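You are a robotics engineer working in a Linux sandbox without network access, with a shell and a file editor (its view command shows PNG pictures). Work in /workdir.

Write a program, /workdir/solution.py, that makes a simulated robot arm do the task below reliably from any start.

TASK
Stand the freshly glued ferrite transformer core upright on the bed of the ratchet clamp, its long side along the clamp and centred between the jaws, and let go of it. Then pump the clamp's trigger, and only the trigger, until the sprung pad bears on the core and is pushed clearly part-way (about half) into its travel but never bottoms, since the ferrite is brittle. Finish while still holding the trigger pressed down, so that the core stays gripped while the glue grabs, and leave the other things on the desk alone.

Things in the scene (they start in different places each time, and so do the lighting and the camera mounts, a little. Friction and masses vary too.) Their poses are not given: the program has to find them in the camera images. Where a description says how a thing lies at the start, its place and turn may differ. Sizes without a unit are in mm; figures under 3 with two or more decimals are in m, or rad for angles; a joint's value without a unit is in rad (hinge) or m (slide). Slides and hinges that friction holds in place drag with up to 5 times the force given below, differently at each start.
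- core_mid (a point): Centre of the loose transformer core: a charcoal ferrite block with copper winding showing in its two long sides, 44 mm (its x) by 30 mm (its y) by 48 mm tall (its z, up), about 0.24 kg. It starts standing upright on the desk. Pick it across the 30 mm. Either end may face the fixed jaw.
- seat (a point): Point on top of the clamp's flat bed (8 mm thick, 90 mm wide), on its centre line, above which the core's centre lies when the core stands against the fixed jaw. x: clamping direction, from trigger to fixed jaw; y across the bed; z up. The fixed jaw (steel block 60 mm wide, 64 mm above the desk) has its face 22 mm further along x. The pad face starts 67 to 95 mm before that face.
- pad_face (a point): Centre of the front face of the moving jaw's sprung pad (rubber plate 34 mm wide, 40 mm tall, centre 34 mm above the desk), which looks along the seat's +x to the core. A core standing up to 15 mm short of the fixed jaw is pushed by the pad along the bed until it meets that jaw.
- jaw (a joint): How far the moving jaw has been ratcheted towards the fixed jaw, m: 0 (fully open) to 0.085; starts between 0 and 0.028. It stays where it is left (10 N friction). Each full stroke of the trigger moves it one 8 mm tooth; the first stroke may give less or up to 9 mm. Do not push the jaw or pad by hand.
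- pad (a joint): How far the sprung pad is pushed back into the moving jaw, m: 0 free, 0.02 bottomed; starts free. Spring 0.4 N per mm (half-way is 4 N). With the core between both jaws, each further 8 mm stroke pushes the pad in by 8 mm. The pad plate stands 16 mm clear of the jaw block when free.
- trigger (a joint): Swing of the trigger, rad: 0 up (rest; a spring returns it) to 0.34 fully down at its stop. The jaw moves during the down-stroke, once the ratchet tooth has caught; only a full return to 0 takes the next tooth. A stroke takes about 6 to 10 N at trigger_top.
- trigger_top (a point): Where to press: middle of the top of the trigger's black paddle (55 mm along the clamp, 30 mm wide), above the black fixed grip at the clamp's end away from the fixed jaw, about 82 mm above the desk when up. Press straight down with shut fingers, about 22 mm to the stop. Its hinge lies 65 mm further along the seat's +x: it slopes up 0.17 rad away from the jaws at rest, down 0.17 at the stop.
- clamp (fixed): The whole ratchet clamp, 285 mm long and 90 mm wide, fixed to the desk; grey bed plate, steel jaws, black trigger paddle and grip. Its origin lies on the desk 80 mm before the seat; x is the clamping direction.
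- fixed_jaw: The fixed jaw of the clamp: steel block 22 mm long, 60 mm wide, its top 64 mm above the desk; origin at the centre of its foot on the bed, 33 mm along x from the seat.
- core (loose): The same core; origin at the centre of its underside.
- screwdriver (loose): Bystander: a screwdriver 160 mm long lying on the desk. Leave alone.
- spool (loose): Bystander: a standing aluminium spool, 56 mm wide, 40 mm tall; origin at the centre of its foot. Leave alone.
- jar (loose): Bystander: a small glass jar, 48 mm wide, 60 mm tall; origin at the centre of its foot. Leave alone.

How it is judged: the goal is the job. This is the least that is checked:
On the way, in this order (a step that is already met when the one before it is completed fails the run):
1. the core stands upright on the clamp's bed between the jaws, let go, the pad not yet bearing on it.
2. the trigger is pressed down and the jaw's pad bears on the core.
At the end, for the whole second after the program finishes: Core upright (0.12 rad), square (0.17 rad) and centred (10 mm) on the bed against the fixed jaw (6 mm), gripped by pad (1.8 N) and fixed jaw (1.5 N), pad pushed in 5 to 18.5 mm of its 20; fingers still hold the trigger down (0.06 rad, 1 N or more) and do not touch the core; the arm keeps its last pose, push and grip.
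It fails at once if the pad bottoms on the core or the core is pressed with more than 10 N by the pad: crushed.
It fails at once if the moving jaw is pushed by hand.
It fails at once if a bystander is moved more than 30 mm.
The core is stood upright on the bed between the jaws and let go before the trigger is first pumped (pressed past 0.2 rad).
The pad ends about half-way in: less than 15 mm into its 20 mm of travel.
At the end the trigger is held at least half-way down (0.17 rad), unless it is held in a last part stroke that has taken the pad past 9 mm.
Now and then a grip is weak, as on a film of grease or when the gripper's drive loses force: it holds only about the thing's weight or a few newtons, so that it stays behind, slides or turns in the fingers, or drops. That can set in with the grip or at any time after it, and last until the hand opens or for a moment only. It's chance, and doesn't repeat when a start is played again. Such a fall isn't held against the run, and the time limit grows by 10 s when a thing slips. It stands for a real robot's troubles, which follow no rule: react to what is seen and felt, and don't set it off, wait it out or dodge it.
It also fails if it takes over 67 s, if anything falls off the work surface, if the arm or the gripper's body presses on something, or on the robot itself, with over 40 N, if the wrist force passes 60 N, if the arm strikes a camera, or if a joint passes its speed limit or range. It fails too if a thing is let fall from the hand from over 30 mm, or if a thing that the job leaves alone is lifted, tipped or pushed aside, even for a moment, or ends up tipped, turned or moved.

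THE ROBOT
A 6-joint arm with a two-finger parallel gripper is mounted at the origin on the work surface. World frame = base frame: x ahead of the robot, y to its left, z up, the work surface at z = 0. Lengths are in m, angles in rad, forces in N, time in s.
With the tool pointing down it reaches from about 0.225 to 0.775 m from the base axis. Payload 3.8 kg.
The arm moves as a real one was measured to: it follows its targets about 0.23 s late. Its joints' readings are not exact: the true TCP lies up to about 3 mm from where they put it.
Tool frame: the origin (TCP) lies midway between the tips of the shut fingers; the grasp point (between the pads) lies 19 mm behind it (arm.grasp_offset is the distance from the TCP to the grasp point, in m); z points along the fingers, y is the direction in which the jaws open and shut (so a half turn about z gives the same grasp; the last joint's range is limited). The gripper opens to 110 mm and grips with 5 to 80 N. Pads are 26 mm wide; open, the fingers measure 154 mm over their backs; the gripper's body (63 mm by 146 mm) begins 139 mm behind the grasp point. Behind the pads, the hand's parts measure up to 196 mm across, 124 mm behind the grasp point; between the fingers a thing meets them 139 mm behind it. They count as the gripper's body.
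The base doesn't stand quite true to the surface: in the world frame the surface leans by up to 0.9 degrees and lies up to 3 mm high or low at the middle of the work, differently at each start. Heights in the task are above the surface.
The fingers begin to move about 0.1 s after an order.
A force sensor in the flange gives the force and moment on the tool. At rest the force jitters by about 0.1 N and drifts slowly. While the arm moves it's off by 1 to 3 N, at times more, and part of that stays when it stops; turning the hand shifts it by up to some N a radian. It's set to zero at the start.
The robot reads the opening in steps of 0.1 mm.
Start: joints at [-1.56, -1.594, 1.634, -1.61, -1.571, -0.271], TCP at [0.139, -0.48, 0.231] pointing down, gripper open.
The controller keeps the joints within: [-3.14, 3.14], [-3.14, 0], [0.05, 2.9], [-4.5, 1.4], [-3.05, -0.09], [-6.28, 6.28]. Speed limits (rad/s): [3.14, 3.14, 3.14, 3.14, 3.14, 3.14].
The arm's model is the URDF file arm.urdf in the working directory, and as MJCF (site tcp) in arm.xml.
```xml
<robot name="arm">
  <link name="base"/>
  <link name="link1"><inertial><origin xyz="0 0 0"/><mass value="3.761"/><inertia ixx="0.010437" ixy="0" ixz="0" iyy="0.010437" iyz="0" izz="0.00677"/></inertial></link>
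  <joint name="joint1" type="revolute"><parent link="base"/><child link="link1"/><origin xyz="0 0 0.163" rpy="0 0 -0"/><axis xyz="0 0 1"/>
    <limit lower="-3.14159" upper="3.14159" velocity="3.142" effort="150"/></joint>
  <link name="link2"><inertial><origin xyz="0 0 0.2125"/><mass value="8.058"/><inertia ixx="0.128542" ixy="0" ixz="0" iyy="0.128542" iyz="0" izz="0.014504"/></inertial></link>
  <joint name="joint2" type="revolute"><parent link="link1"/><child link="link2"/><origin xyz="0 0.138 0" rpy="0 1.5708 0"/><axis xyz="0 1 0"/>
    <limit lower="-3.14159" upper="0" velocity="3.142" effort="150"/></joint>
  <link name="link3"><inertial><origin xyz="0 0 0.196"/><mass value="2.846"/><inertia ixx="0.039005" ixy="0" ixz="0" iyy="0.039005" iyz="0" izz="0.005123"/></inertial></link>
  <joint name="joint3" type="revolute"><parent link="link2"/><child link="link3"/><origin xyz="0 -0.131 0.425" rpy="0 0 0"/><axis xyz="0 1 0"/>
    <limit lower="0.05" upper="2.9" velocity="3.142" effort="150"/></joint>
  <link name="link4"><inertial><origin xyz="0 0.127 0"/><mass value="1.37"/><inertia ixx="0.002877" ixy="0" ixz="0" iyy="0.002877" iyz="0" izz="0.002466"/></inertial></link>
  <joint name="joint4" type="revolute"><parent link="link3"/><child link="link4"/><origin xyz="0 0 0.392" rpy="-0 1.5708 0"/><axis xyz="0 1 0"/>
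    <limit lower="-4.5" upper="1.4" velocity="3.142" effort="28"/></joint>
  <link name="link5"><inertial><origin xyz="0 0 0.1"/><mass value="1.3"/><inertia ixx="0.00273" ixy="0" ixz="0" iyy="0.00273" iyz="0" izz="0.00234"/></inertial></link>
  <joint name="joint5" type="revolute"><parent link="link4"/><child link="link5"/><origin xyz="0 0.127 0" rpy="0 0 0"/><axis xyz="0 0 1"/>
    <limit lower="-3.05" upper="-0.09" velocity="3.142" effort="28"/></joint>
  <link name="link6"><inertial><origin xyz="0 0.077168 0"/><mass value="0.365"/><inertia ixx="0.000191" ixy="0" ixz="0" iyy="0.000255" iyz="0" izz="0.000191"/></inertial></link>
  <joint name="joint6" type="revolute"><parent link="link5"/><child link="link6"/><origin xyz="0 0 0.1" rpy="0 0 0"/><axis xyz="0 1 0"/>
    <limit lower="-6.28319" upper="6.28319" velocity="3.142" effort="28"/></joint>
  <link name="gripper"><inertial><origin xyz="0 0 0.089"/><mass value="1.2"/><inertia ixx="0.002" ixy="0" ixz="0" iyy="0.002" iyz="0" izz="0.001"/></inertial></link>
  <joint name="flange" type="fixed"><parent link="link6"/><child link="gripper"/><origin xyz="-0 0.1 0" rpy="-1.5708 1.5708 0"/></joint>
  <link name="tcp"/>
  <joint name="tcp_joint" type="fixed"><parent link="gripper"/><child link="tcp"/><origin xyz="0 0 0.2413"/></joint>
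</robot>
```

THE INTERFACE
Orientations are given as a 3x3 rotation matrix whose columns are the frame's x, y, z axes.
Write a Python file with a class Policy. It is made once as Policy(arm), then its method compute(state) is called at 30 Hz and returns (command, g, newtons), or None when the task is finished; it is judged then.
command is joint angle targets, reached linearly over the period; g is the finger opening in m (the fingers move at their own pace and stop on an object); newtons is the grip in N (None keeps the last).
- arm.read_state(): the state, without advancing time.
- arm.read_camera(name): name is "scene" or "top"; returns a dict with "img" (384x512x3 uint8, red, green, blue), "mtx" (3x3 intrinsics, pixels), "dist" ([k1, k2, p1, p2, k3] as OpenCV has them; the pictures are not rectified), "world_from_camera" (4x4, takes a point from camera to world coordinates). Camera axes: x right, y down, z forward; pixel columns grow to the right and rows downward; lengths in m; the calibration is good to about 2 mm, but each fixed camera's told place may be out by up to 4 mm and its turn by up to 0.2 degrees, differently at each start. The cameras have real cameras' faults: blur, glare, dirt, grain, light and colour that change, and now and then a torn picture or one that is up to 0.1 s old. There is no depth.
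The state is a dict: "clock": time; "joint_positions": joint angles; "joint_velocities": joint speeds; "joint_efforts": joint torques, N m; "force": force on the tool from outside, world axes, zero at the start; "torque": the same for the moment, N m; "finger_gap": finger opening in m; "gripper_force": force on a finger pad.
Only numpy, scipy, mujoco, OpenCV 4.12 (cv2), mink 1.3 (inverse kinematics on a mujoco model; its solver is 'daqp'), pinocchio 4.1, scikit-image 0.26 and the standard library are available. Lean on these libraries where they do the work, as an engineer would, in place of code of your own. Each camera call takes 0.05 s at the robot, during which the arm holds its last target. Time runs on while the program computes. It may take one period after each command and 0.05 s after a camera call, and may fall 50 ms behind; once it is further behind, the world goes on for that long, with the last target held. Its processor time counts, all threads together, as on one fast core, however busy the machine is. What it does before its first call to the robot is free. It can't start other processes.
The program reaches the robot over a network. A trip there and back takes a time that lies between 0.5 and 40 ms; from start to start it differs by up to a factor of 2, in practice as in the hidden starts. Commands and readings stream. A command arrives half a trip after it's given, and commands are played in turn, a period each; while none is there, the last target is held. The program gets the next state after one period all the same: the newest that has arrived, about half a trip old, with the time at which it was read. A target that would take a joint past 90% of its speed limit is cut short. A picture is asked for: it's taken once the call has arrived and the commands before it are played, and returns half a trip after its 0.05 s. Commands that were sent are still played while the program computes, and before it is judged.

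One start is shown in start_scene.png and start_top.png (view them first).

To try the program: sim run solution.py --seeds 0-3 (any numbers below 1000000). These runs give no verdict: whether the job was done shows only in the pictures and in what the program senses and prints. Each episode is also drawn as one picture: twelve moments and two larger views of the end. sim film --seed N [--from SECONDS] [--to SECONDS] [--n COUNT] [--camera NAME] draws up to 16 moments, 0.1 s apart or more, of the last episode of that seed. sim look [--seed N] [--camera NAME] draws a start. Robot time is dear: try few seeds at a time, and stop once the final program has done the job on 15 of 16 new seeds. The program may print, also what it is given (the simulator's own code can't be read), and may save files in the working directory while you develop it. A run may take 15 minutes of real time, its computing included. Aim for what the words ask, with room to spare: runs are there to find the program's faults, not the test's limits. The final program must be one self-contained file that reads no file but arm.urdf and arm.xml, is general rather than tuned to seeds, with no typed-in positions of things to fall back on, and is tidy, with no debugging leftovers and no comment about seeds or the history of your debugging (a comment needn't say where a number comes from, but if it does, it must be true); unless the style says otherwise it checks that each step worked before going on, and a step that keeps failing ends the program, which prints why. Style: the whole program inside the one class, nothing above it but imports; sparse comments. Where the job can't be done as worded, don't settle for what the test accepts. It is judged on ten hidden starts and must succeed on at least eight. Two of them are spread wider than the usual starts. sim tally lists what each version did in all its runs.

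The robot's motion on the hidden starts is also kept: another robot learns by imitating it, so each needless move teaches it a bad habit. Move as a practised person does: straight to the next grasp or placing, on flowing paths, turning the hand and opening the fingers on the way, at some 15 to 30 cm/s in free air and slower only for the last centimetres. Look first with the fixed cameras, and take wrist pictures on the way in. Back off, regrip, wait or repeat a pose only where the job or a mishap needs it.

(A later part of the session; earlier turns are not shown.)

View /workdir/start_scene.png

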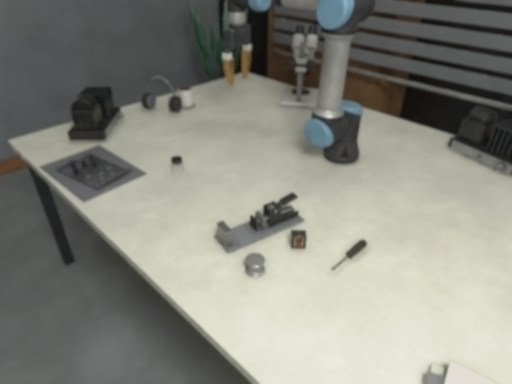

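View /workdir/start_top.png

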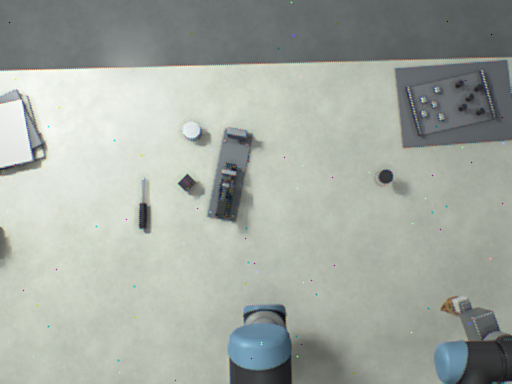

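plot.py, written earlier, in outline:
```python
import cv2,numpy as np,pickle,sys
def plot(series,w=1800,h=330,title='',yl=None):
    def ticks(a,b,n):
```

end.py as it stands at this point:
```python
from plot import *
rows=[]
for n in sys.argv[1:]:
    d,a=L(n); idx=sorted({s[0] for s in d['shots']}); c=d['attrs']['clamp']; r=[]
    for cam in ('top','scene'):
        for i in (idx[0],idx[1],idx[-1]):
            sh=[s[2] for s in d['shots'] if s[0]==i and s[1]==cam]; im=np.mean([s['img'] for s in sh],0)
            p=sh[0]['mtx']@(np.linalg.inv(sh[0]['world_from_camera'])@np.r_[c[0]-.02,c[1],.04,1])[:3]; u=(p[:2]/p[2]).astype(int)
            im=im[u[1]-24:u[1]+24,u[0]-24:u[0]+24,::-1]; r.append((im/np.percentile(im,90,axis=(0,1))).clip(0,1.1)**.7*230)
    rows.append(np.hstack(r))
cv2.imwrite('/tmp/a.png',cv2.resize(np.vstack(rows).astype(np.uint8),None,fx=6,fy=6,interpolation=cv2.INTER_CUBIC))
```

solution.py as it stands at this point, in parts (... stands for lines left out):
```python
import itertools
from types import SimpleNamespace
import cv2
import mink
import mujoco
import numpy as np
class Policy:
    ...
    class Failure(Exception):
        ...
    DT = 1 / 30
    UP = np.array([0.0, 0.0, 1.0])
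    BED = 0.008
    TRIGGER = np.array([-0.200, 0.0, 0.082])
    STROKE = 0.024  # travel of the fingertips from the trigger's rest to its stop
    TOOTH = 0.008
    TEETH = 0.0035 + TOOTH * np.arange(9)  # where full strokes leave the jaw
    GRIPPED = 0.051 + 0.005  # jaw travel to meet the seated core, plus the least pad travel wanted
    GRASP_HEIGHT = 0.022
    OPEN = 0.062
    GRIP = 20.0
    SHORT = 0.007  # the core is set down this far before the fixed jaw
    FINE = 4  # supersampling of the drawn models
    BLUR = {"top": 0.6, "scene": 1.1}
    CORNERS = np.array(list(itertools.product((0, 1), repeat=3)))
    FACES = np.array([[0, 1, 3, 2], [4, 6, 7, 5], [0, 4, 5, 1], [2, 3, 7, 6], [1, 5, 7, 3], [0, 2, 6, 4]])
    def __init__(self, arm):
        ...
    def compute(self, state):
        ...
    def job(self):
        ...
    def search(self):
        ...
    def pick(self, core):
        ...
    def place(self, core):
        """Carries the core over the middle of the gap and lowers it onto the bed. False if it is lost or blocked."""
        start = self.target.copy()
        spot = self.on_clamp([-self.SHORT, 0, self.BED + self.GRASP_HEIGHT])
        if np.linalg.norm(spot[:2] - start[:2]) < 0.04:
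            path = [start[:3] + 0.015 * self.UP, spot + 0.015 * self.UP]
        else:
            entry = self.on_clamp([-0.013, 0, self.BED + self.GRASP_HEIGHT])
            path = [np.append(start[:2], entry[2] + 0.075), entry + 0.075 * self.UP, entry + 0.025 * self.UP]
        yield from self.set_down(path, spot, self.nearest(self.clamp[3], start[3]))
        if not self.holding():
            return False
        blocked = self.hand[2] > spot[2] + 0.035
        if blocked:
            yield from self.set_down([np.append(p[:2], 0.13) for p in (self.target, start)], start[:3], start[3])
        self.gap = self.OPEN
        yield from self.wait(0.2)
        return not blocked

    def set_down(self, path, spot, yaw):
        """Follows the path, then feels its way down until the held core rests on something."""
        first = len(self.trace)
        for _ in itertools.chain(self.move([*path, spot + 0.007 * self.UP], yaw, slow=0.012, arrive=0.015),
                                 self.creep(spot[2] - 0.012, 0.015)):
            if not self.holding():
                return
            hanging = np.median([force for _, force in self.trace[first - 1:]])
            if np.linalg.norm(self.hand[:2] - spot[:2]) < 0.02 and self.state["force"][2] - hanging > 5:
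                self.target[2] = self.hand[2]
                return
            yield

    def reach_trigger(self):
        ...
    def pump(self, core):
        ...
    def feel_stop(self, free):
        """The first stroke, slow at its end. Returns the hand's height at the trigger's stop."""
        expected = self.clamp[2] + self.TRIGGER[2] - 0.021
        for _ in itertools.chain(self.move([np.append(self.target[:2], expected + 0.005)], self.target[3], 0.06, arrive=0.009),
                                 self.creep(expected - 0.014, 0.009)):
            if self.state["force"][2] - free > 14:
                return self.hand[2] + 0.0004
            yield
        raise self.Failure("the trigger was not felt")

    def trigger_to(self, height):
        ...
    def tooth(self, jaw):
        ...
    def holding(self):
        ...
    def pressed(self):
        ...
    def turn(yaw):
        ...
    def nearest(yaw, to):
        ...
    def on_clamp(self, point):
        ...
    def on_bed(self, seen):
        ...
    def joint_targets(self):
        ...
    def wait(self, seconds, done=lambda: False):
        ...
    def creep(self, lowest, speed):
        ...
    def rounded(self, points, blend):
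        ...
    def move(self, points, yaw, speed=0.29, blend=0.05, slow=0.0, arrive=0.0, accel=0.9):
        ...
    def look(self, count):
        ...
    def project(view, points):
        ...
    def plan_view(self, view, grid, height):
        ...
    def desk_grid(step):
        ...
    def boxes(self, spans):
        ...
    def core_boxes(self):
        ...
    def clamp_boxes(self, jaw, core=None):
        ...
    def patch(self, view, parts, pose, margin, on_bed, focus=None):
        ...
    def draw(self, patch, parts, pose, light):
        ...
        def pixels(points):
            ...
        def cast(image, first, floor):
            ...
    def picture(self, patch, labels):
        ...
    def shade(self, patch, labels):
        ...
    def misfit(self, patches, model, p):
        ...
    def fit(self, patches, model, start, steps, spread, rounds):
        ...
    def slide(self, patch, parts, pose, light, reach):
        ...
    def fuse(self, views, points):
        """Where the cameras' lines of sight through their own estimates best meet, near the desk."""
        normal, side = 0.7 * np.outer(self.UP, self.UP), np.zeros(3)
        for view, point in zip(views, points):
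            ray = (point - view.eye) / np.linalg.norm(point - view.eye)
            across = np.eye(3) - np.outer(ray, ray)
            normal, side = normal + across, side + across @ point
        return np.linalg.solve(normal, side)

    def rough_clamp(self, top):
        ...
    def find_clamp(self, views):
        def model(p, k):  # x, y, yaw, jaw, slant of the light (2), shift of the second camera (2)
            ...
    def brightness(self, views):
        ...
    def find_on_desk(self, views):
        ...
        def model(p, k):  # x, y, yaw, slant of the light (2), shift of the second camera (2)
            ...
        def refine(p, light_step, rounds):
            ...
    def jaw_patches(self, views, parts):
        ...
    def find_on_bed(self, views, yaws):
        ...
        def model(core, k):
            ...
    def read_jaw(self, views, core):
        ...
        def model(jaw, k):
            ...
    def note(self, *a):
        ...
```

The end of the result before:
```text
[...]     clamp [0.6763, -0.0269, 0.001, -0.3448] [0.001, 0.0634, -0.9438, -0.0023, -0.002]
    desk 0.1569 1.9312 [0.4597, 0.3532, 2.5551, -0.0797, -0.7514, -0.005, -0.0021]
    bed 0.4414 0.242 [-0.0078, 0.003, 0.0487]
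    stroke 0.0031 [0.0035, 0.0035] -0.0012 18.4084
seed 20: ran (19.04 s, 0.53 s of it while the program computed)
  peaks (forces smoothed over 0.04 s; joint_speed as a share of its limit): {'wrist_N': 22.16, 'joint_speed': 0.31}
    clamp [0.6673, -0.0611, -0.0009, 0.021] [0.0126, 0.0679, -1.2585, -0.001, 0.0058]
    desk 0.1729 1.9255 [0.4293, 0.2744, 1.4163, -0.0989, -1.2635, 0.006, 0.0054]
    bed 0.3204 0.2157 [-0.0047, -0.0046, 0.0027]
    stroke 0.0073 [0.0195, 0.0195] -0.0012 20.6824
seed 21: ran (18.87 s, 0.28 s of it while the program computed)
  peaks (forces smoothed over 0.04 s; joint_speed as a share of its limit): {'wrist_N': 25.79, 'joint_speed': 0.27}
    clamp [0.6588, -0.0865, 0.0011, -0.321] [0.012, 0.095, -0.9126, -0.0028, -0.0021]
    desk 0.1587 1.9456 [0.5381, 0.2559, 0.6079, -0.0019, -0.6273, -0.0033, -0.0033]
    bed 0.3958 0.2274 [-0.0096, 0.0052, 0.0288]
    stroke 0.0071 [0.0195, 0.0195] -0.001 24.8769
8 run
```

```bash
cd /workdir; cat > zs.py <<'E'
from plot import *
import glob,os
R=[]
for f in sorted(glob.glob('data/[bdc]*.pkl')):
    n=os.path.basename(f)[:-4]
    d,a=L(n); c=d['attrs']['clamp']; near=np.linalg.norm(a[:,5:7]-(c[:2]-.2*np.array([np.cos(c[3]),np.sin(c[3])])),axis=1)<.012
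    i=np.flatnonzero(near&(a[:,11]>14))
    if not len(i) or n[0]=='c': continue
    t=np.flatnonzero((np.diff(a[:,17])>0))[0]; g=np.flatnonzero((np.diff(a[:,17])<0))[0]
    R.append((c[2]*1e3,a[i[0],7]*1e3,(a[t,7]-a[g+12,7])*1e3,(a[t,7]-c[2])*1e3,a[t:t+10,11].max())); print(n,np.round(R[-1],1))
R=np.array(R); k=np.polyfit(R[:,0],R[:,1],1); print(k,np.std(R[:,1]-np.polyval(k,R[:,0])),R[:,1].std())
E
python3 zs.py; python3 plot.py d16 6 14
```

View /tmp/p.png

```text
b0 [-0.4 59.7  4.5 29.7  3.8]
b2 [-0.7 59.2  5.5 30.1 11.9]
b3 [-4.1 55.3 11.2 34.1 16.1]
d14 [-1.9 60.4  9.3 31.8 17.6]
d15 [-4.6 57.1  7.  30.7 13.5]
d16 [-4.9 63.8 10.9 33.5 15.3]
d17 [-2.9 58.8  6.1 30.2 15.6]
d18 [-2.8 61.8  9.7 32.9 12.3]
d19 [ 1.  58.2 10.8 34.  14.5]
d20 [-0.9 59.1 19.1 40.  13.4]
d21 [ 1.1 63.3  9.4 32.3 12.6]
[ 0.19120481 60.05185299] 2.4007541600755458 2.431066745942588
```

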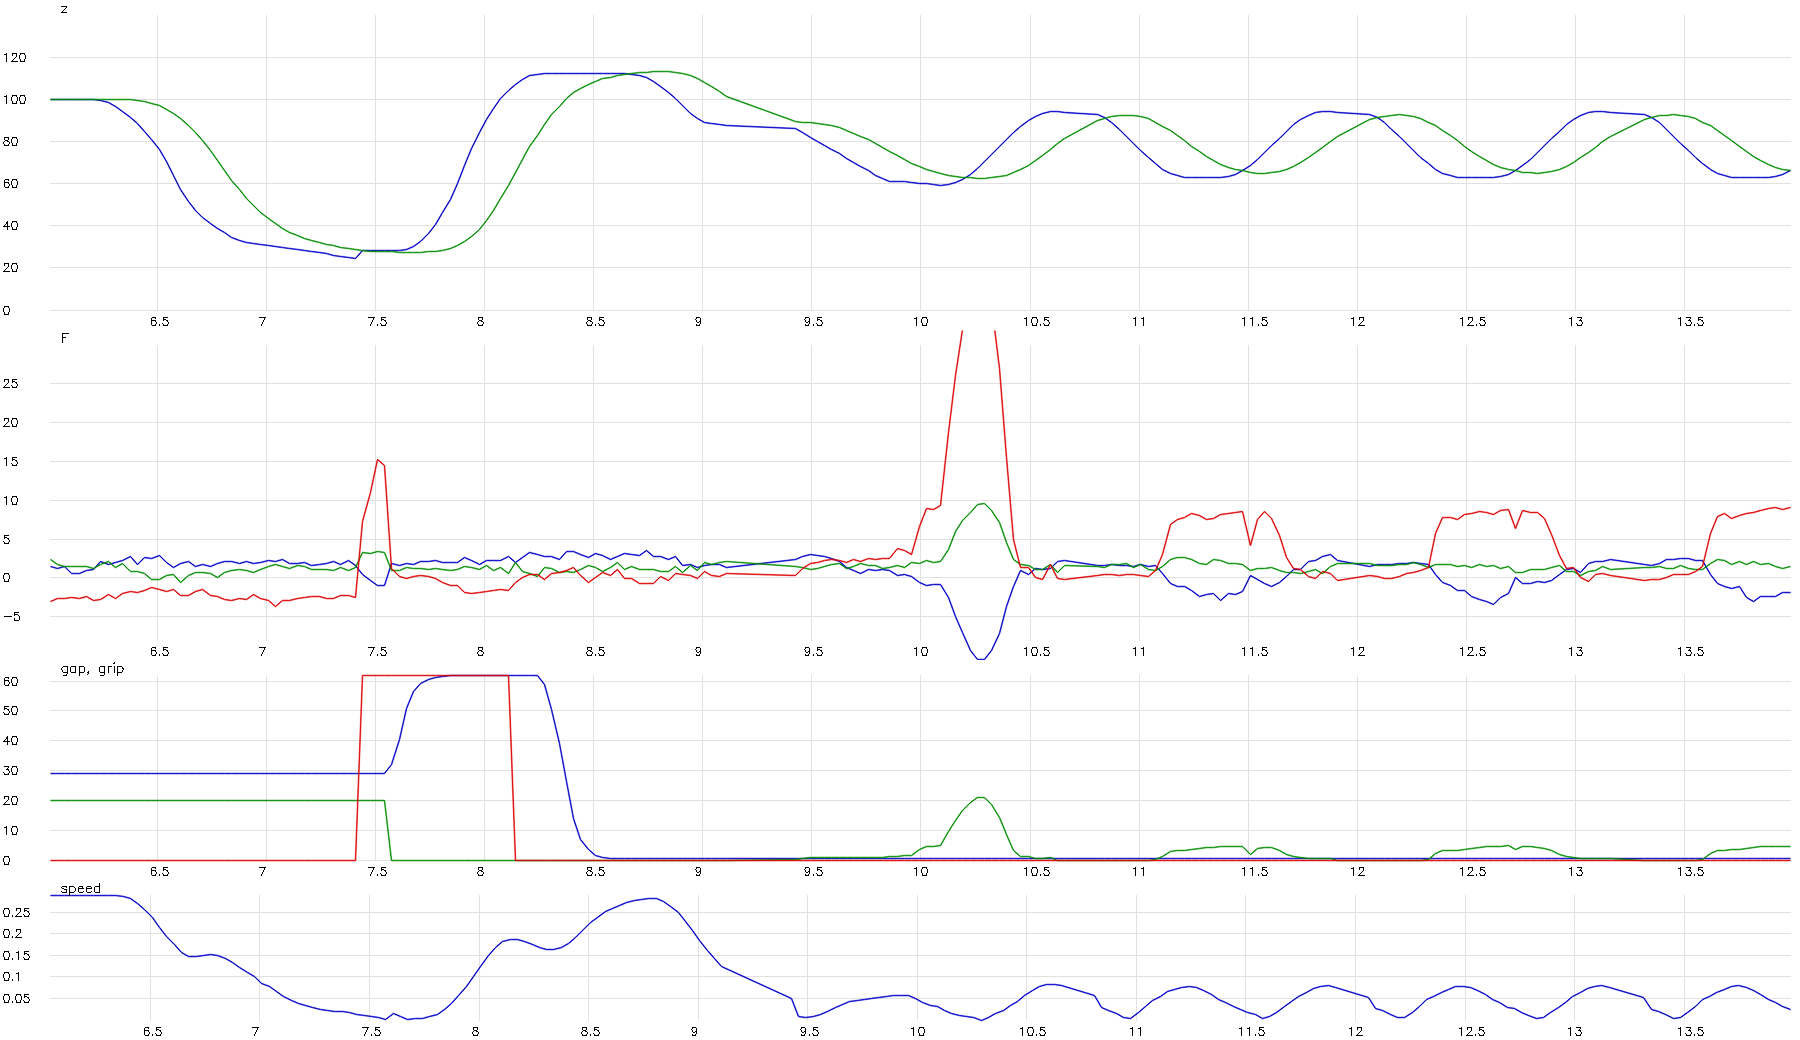

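```bash
cd /workdir; python3 plot.py d20 3.5 10; python3 end.py d14 d16 d20 d21
```

View /tmp/p.png

View /tmp/a.png

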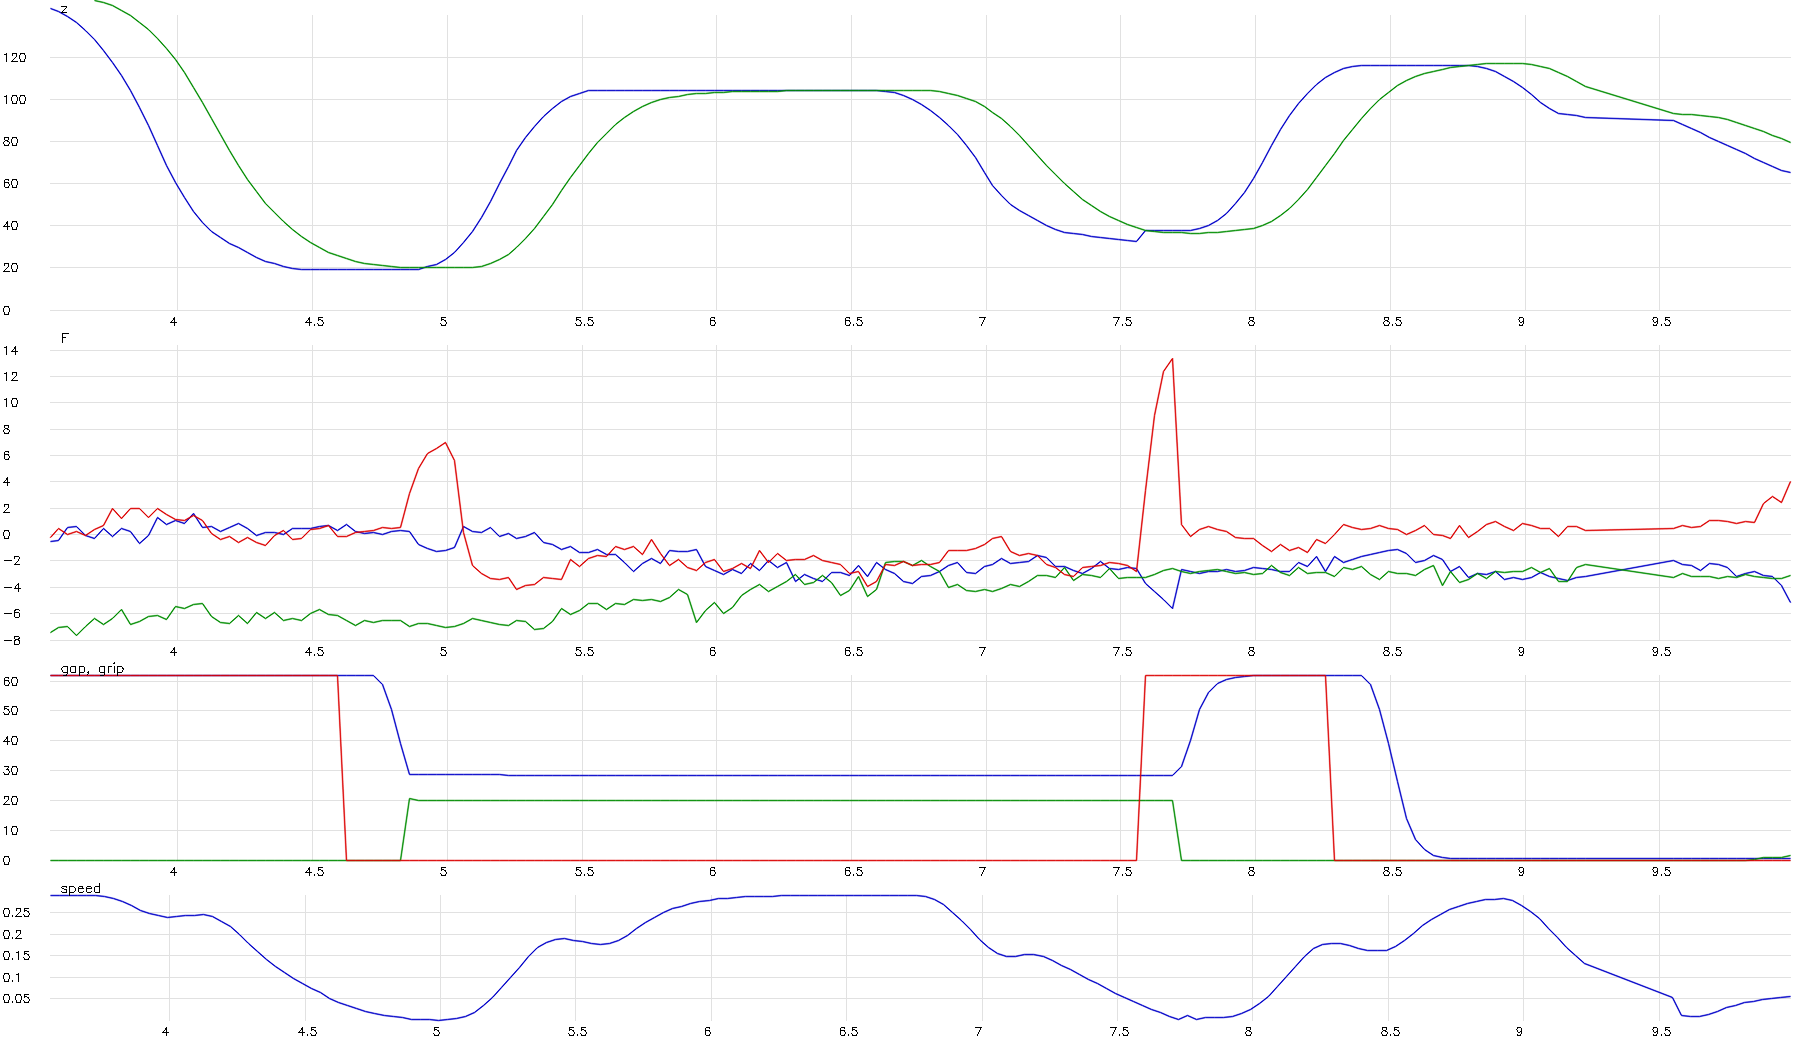

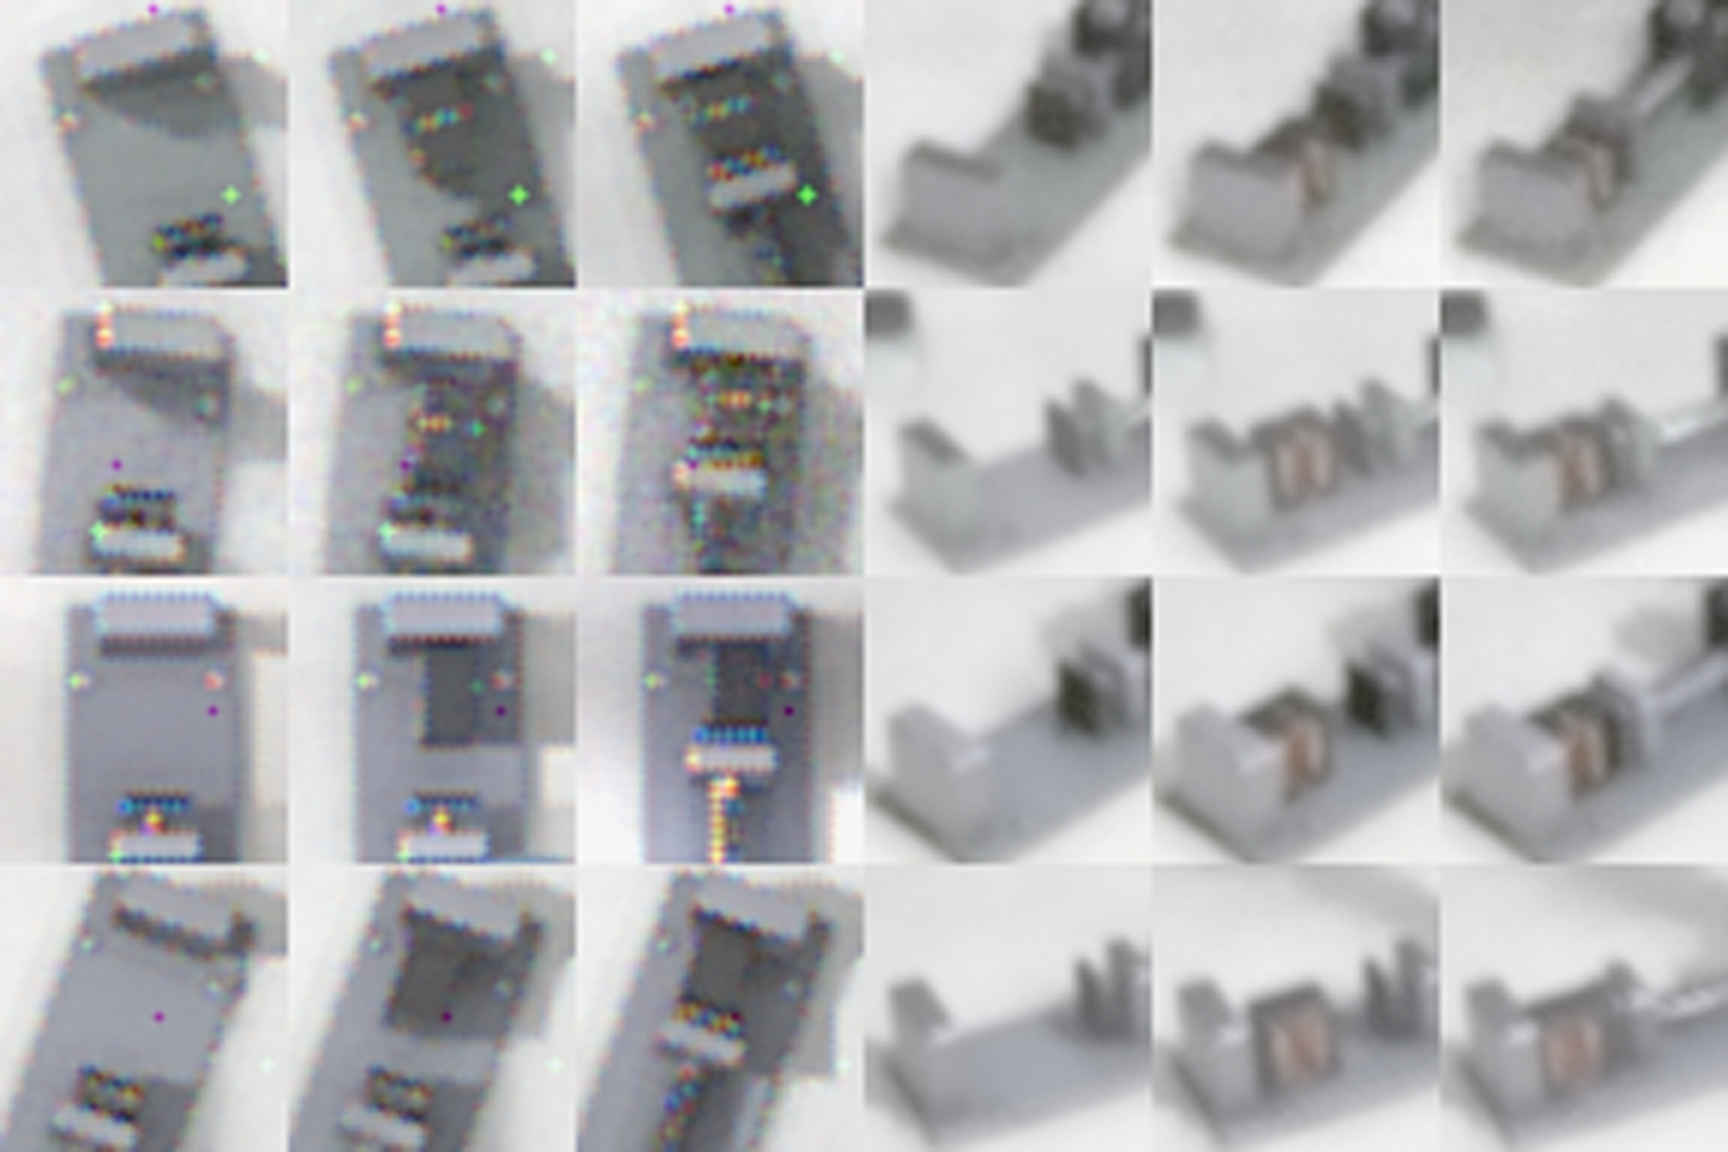

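```bash
cd /workdir; python3 - <<'E'
s=open('solution.py').read()
s=s.replace("0.7 * np.outer(self.UP, self.UP)","4 * np.outer(self.UP, self.UP)")
s=s.replace("expected + 0.005)]","expected + 0.006)]")
s=s.replace("spot + 0.007 * self.UP]","spot + 0.008 * self.UP]")
s=s.replace("self.on_clamp([-0.013, 0, self.BED + self.GRASP_HEIGHT])","self.on_clamp([-0.011, 0, self.BED + self.GRASP_HEIGHT])")
open('solution.py','w').write(s)
E
cat > inj.py <<'E'

class Policy(Policy):
    def place(self, core):
        if not hasattr(self, 'drop'):
            self.drop = WHEN; self.t0 = self.state['clock']; self.p0 = self.hand.copy(); self.tdrop = None
        return (yield from super().place(core))
    def compute(self, st):
        r = super().compute(st)
        if r is not None and hasattr(self, 'drop'):
            share = np.linalg.norm(self.hand[:2] - self.p0[:2]) / np.linalg.norm(self.clamp[:2] - self.p0[:2])
            if self.tdrop is None and share >= self.drop:
                self.tdrop = st['clock']; print('INJECT', self.drop, st['clock'], self.hand.round(3))
            if self.tdrop is not None and st['clock'] < self.tdrop + (0.25 if self.drop else 0.6):
                return r[0], 0.0315, r[2]
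        return r
E
for a in "0 22" "0.15 23" "0.5 24" "0.85 25"; do set -- $a; (cat solution.py; sed "s/WHEN/$1/" inj.py; cat devtail.py) > dev$2.py; (sim run dev$2.py --seeds $2 > out$2.txt; mv $(awk '/LOG/{print $2}' out$2.txt) data/i$2.pkl) & done; wait; cat out2[2-5].txt | grep -v "stroke 0.008\|LOG\|printed"
```

```text
seed 22: ran (26.52 s, 0.53 s of it while the program computed)
  peaks (forces smoothed over 0.04 s; joint_speed as a share of its limit): {'wrist_N': 23.11, 'joint_speed': 0.47}
    clamp [0.6545, -0.1265, -0.0006, 0.129] [0.0112, 0.879, -0.9887, 0.0024, 0.0079]
    desk 0.1849 1.9418 [0.5661, 0.2727, 2.269, 0.7963, -0.7476, 0.0036, 0.0064]
    INJECT 0 4.9833 [0.567 0.275 0.022 2.269]
    The core did not reach the bed; looking for it.
    desk 0.1867 1.9297 [0.5639, 0.2709, 2.2848, 0.8699, -0.8152, 0.004, 0.0063]
    bed 0.349 0.2335 [-0.0109, 0.0015, 0.0147]
    stroke 0.0015 [0.0115, 0.0115] -0.001 23.1361
seed 22 drawn, picture: /workdir/pics/film_32_22.png
1 run
seed 23: ran (24.33 s, 0.74 s of it while the program computed)
  peaks (forces smoothed over 0.04 s; joint_speed as a share of its limit): {'wrist_N': 11.99, 'joint_speed': 0.43}
    clamp [0.6498, -0.1601, -0.0001, -0.3111] [0.0002, 0.208, -1.05, -0.0016, 0.0031]
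    desk 0.2286 1.9423 [0.5406, 0.317, 1.8366, 0.0889, -0.5001, -0.0011, 0.0051]
    INJECT 0.15 6.1833 [0.557 0.242 0.103 2.051]
    The core did not reach the bed; looking for it.
    desk 0.4739 1.7262 [0.5371, 0.1306, 2.3491, -0.0278, -0.9356, 0.0029, 0.0054]
    The core did not reach the bed; looking for it.
    desk 0.4197 1.7446 [0.5416, 0.136, 2.3719, 0.0921, -1.0843, 0.0026, 0.0051]
    The core did not reach the bed; looking for it.
    desk 0.4743 1.7207 [0.5459, 0.1414, 2.3892, 0.0397, -0.924, 0.0023, 0.0044]
    The core did not reach the bed; looking for it.
    Stopped: the core could not be stood on the bed
seed 23 drawn, picture: /workdir/pics/film_33_23.png
1 run
seed 24: stopped at 15.37 s: the force at the wrist passed 60 N (15.37 s, 1.4 s of it while the program computed)
  peaks (forces smoothed over 0.04 s; joint_speed as a share of its limit): {'wrist_N': 63.71, 'joint_speed': 0.64}
    clamp [0.6306, -0.0151, -0.0006, 0.0091] [0.0174, 0.1544, -0.9743, 0.0079, 0.0022]
    desk 0.2561 1.9399 [0.5504, 0.1297, 2.1386, 0.1765, -0.9593, 0.0058, 0.0006]
    INJECT 0.5 5.5833 [0.591 0.048 0.103 3.062]
    The core did not reach the bed; looking for it.
    desk 0.9617 1.3274 [0.5991, -0.07, 2.306, 0.1493, -1.3085, 0.0124, 0.013]
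    bed 0.2264 0.3747 [-0.0114, -0.0343, -0.8767]
    The core did not reach the bed; looking for it.
    desk 0.9212 1.3383 [0.5984, -0.0691, 2.3088, 0.113, -1.2645, 0.0186, 0.0086]
    bed 0.2281 0.3744 [-0.0112, -0.0343, -0.8636]
    The core did not reach the bed; looking for it.
seed 24 drawn, picture: /workdir/pics/film_34_24.png
1 run
seed 25: ran (23.52 s, 1.39 s of it while the program computed)
  peaks (forces smoothed over 0.04 s; joint_speed as a share of its limit): {'wrist_N': 7.48, 'joint_speed': 0.44}
    clamp [0.6095, -0.2822, -0.0002, -0.0963] [0.011, -0.7966, -1.1423, 0.0018, 0.0022]
    desk 0.1705 1.9256 [0.4515, 0.0859, 2.0893, -1.0591, -0.9852, 0.004, 0.0018]
    The core did not reach the bed; looking for it.
    desk 0.1812 1.9181 [0.4517, 0.0849, 2.152, -0.9719, -0.9557, 0.0045, 0.0021]
    INJECT 0.85 11.3583 [ 0.581 -0.235  0.104  3.036]
    The core did not reach the bed; looking for it.
    desk 0.863 1.3752 [0.593, -0.35, 1.6487, -0.9985, -1.4068, 0.0162, 0.0204]
    bed 0.1796 0.2623 [-0.0031, -0.0346, 0.8571]
    The core did not reach the bed; looking for it.
    desk 0.9003 1.4585 [0.5924, -0.3643, 1.5058, -0.9389, -1.331, 0.016, 0.0259]
    bed 0.1447 0.2553 [-0.0012, -0.0382, 0.9761]
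    The core did not reach the bed; looking for it.
    Stopped: the core could not be stood on the bed
seed 25 drawn, picture: /workdir/pics/film_35_25.png
1 run
mv: missing destination file operand after 'data/i24.pkl'
Try 'mv --help' for more information.
```

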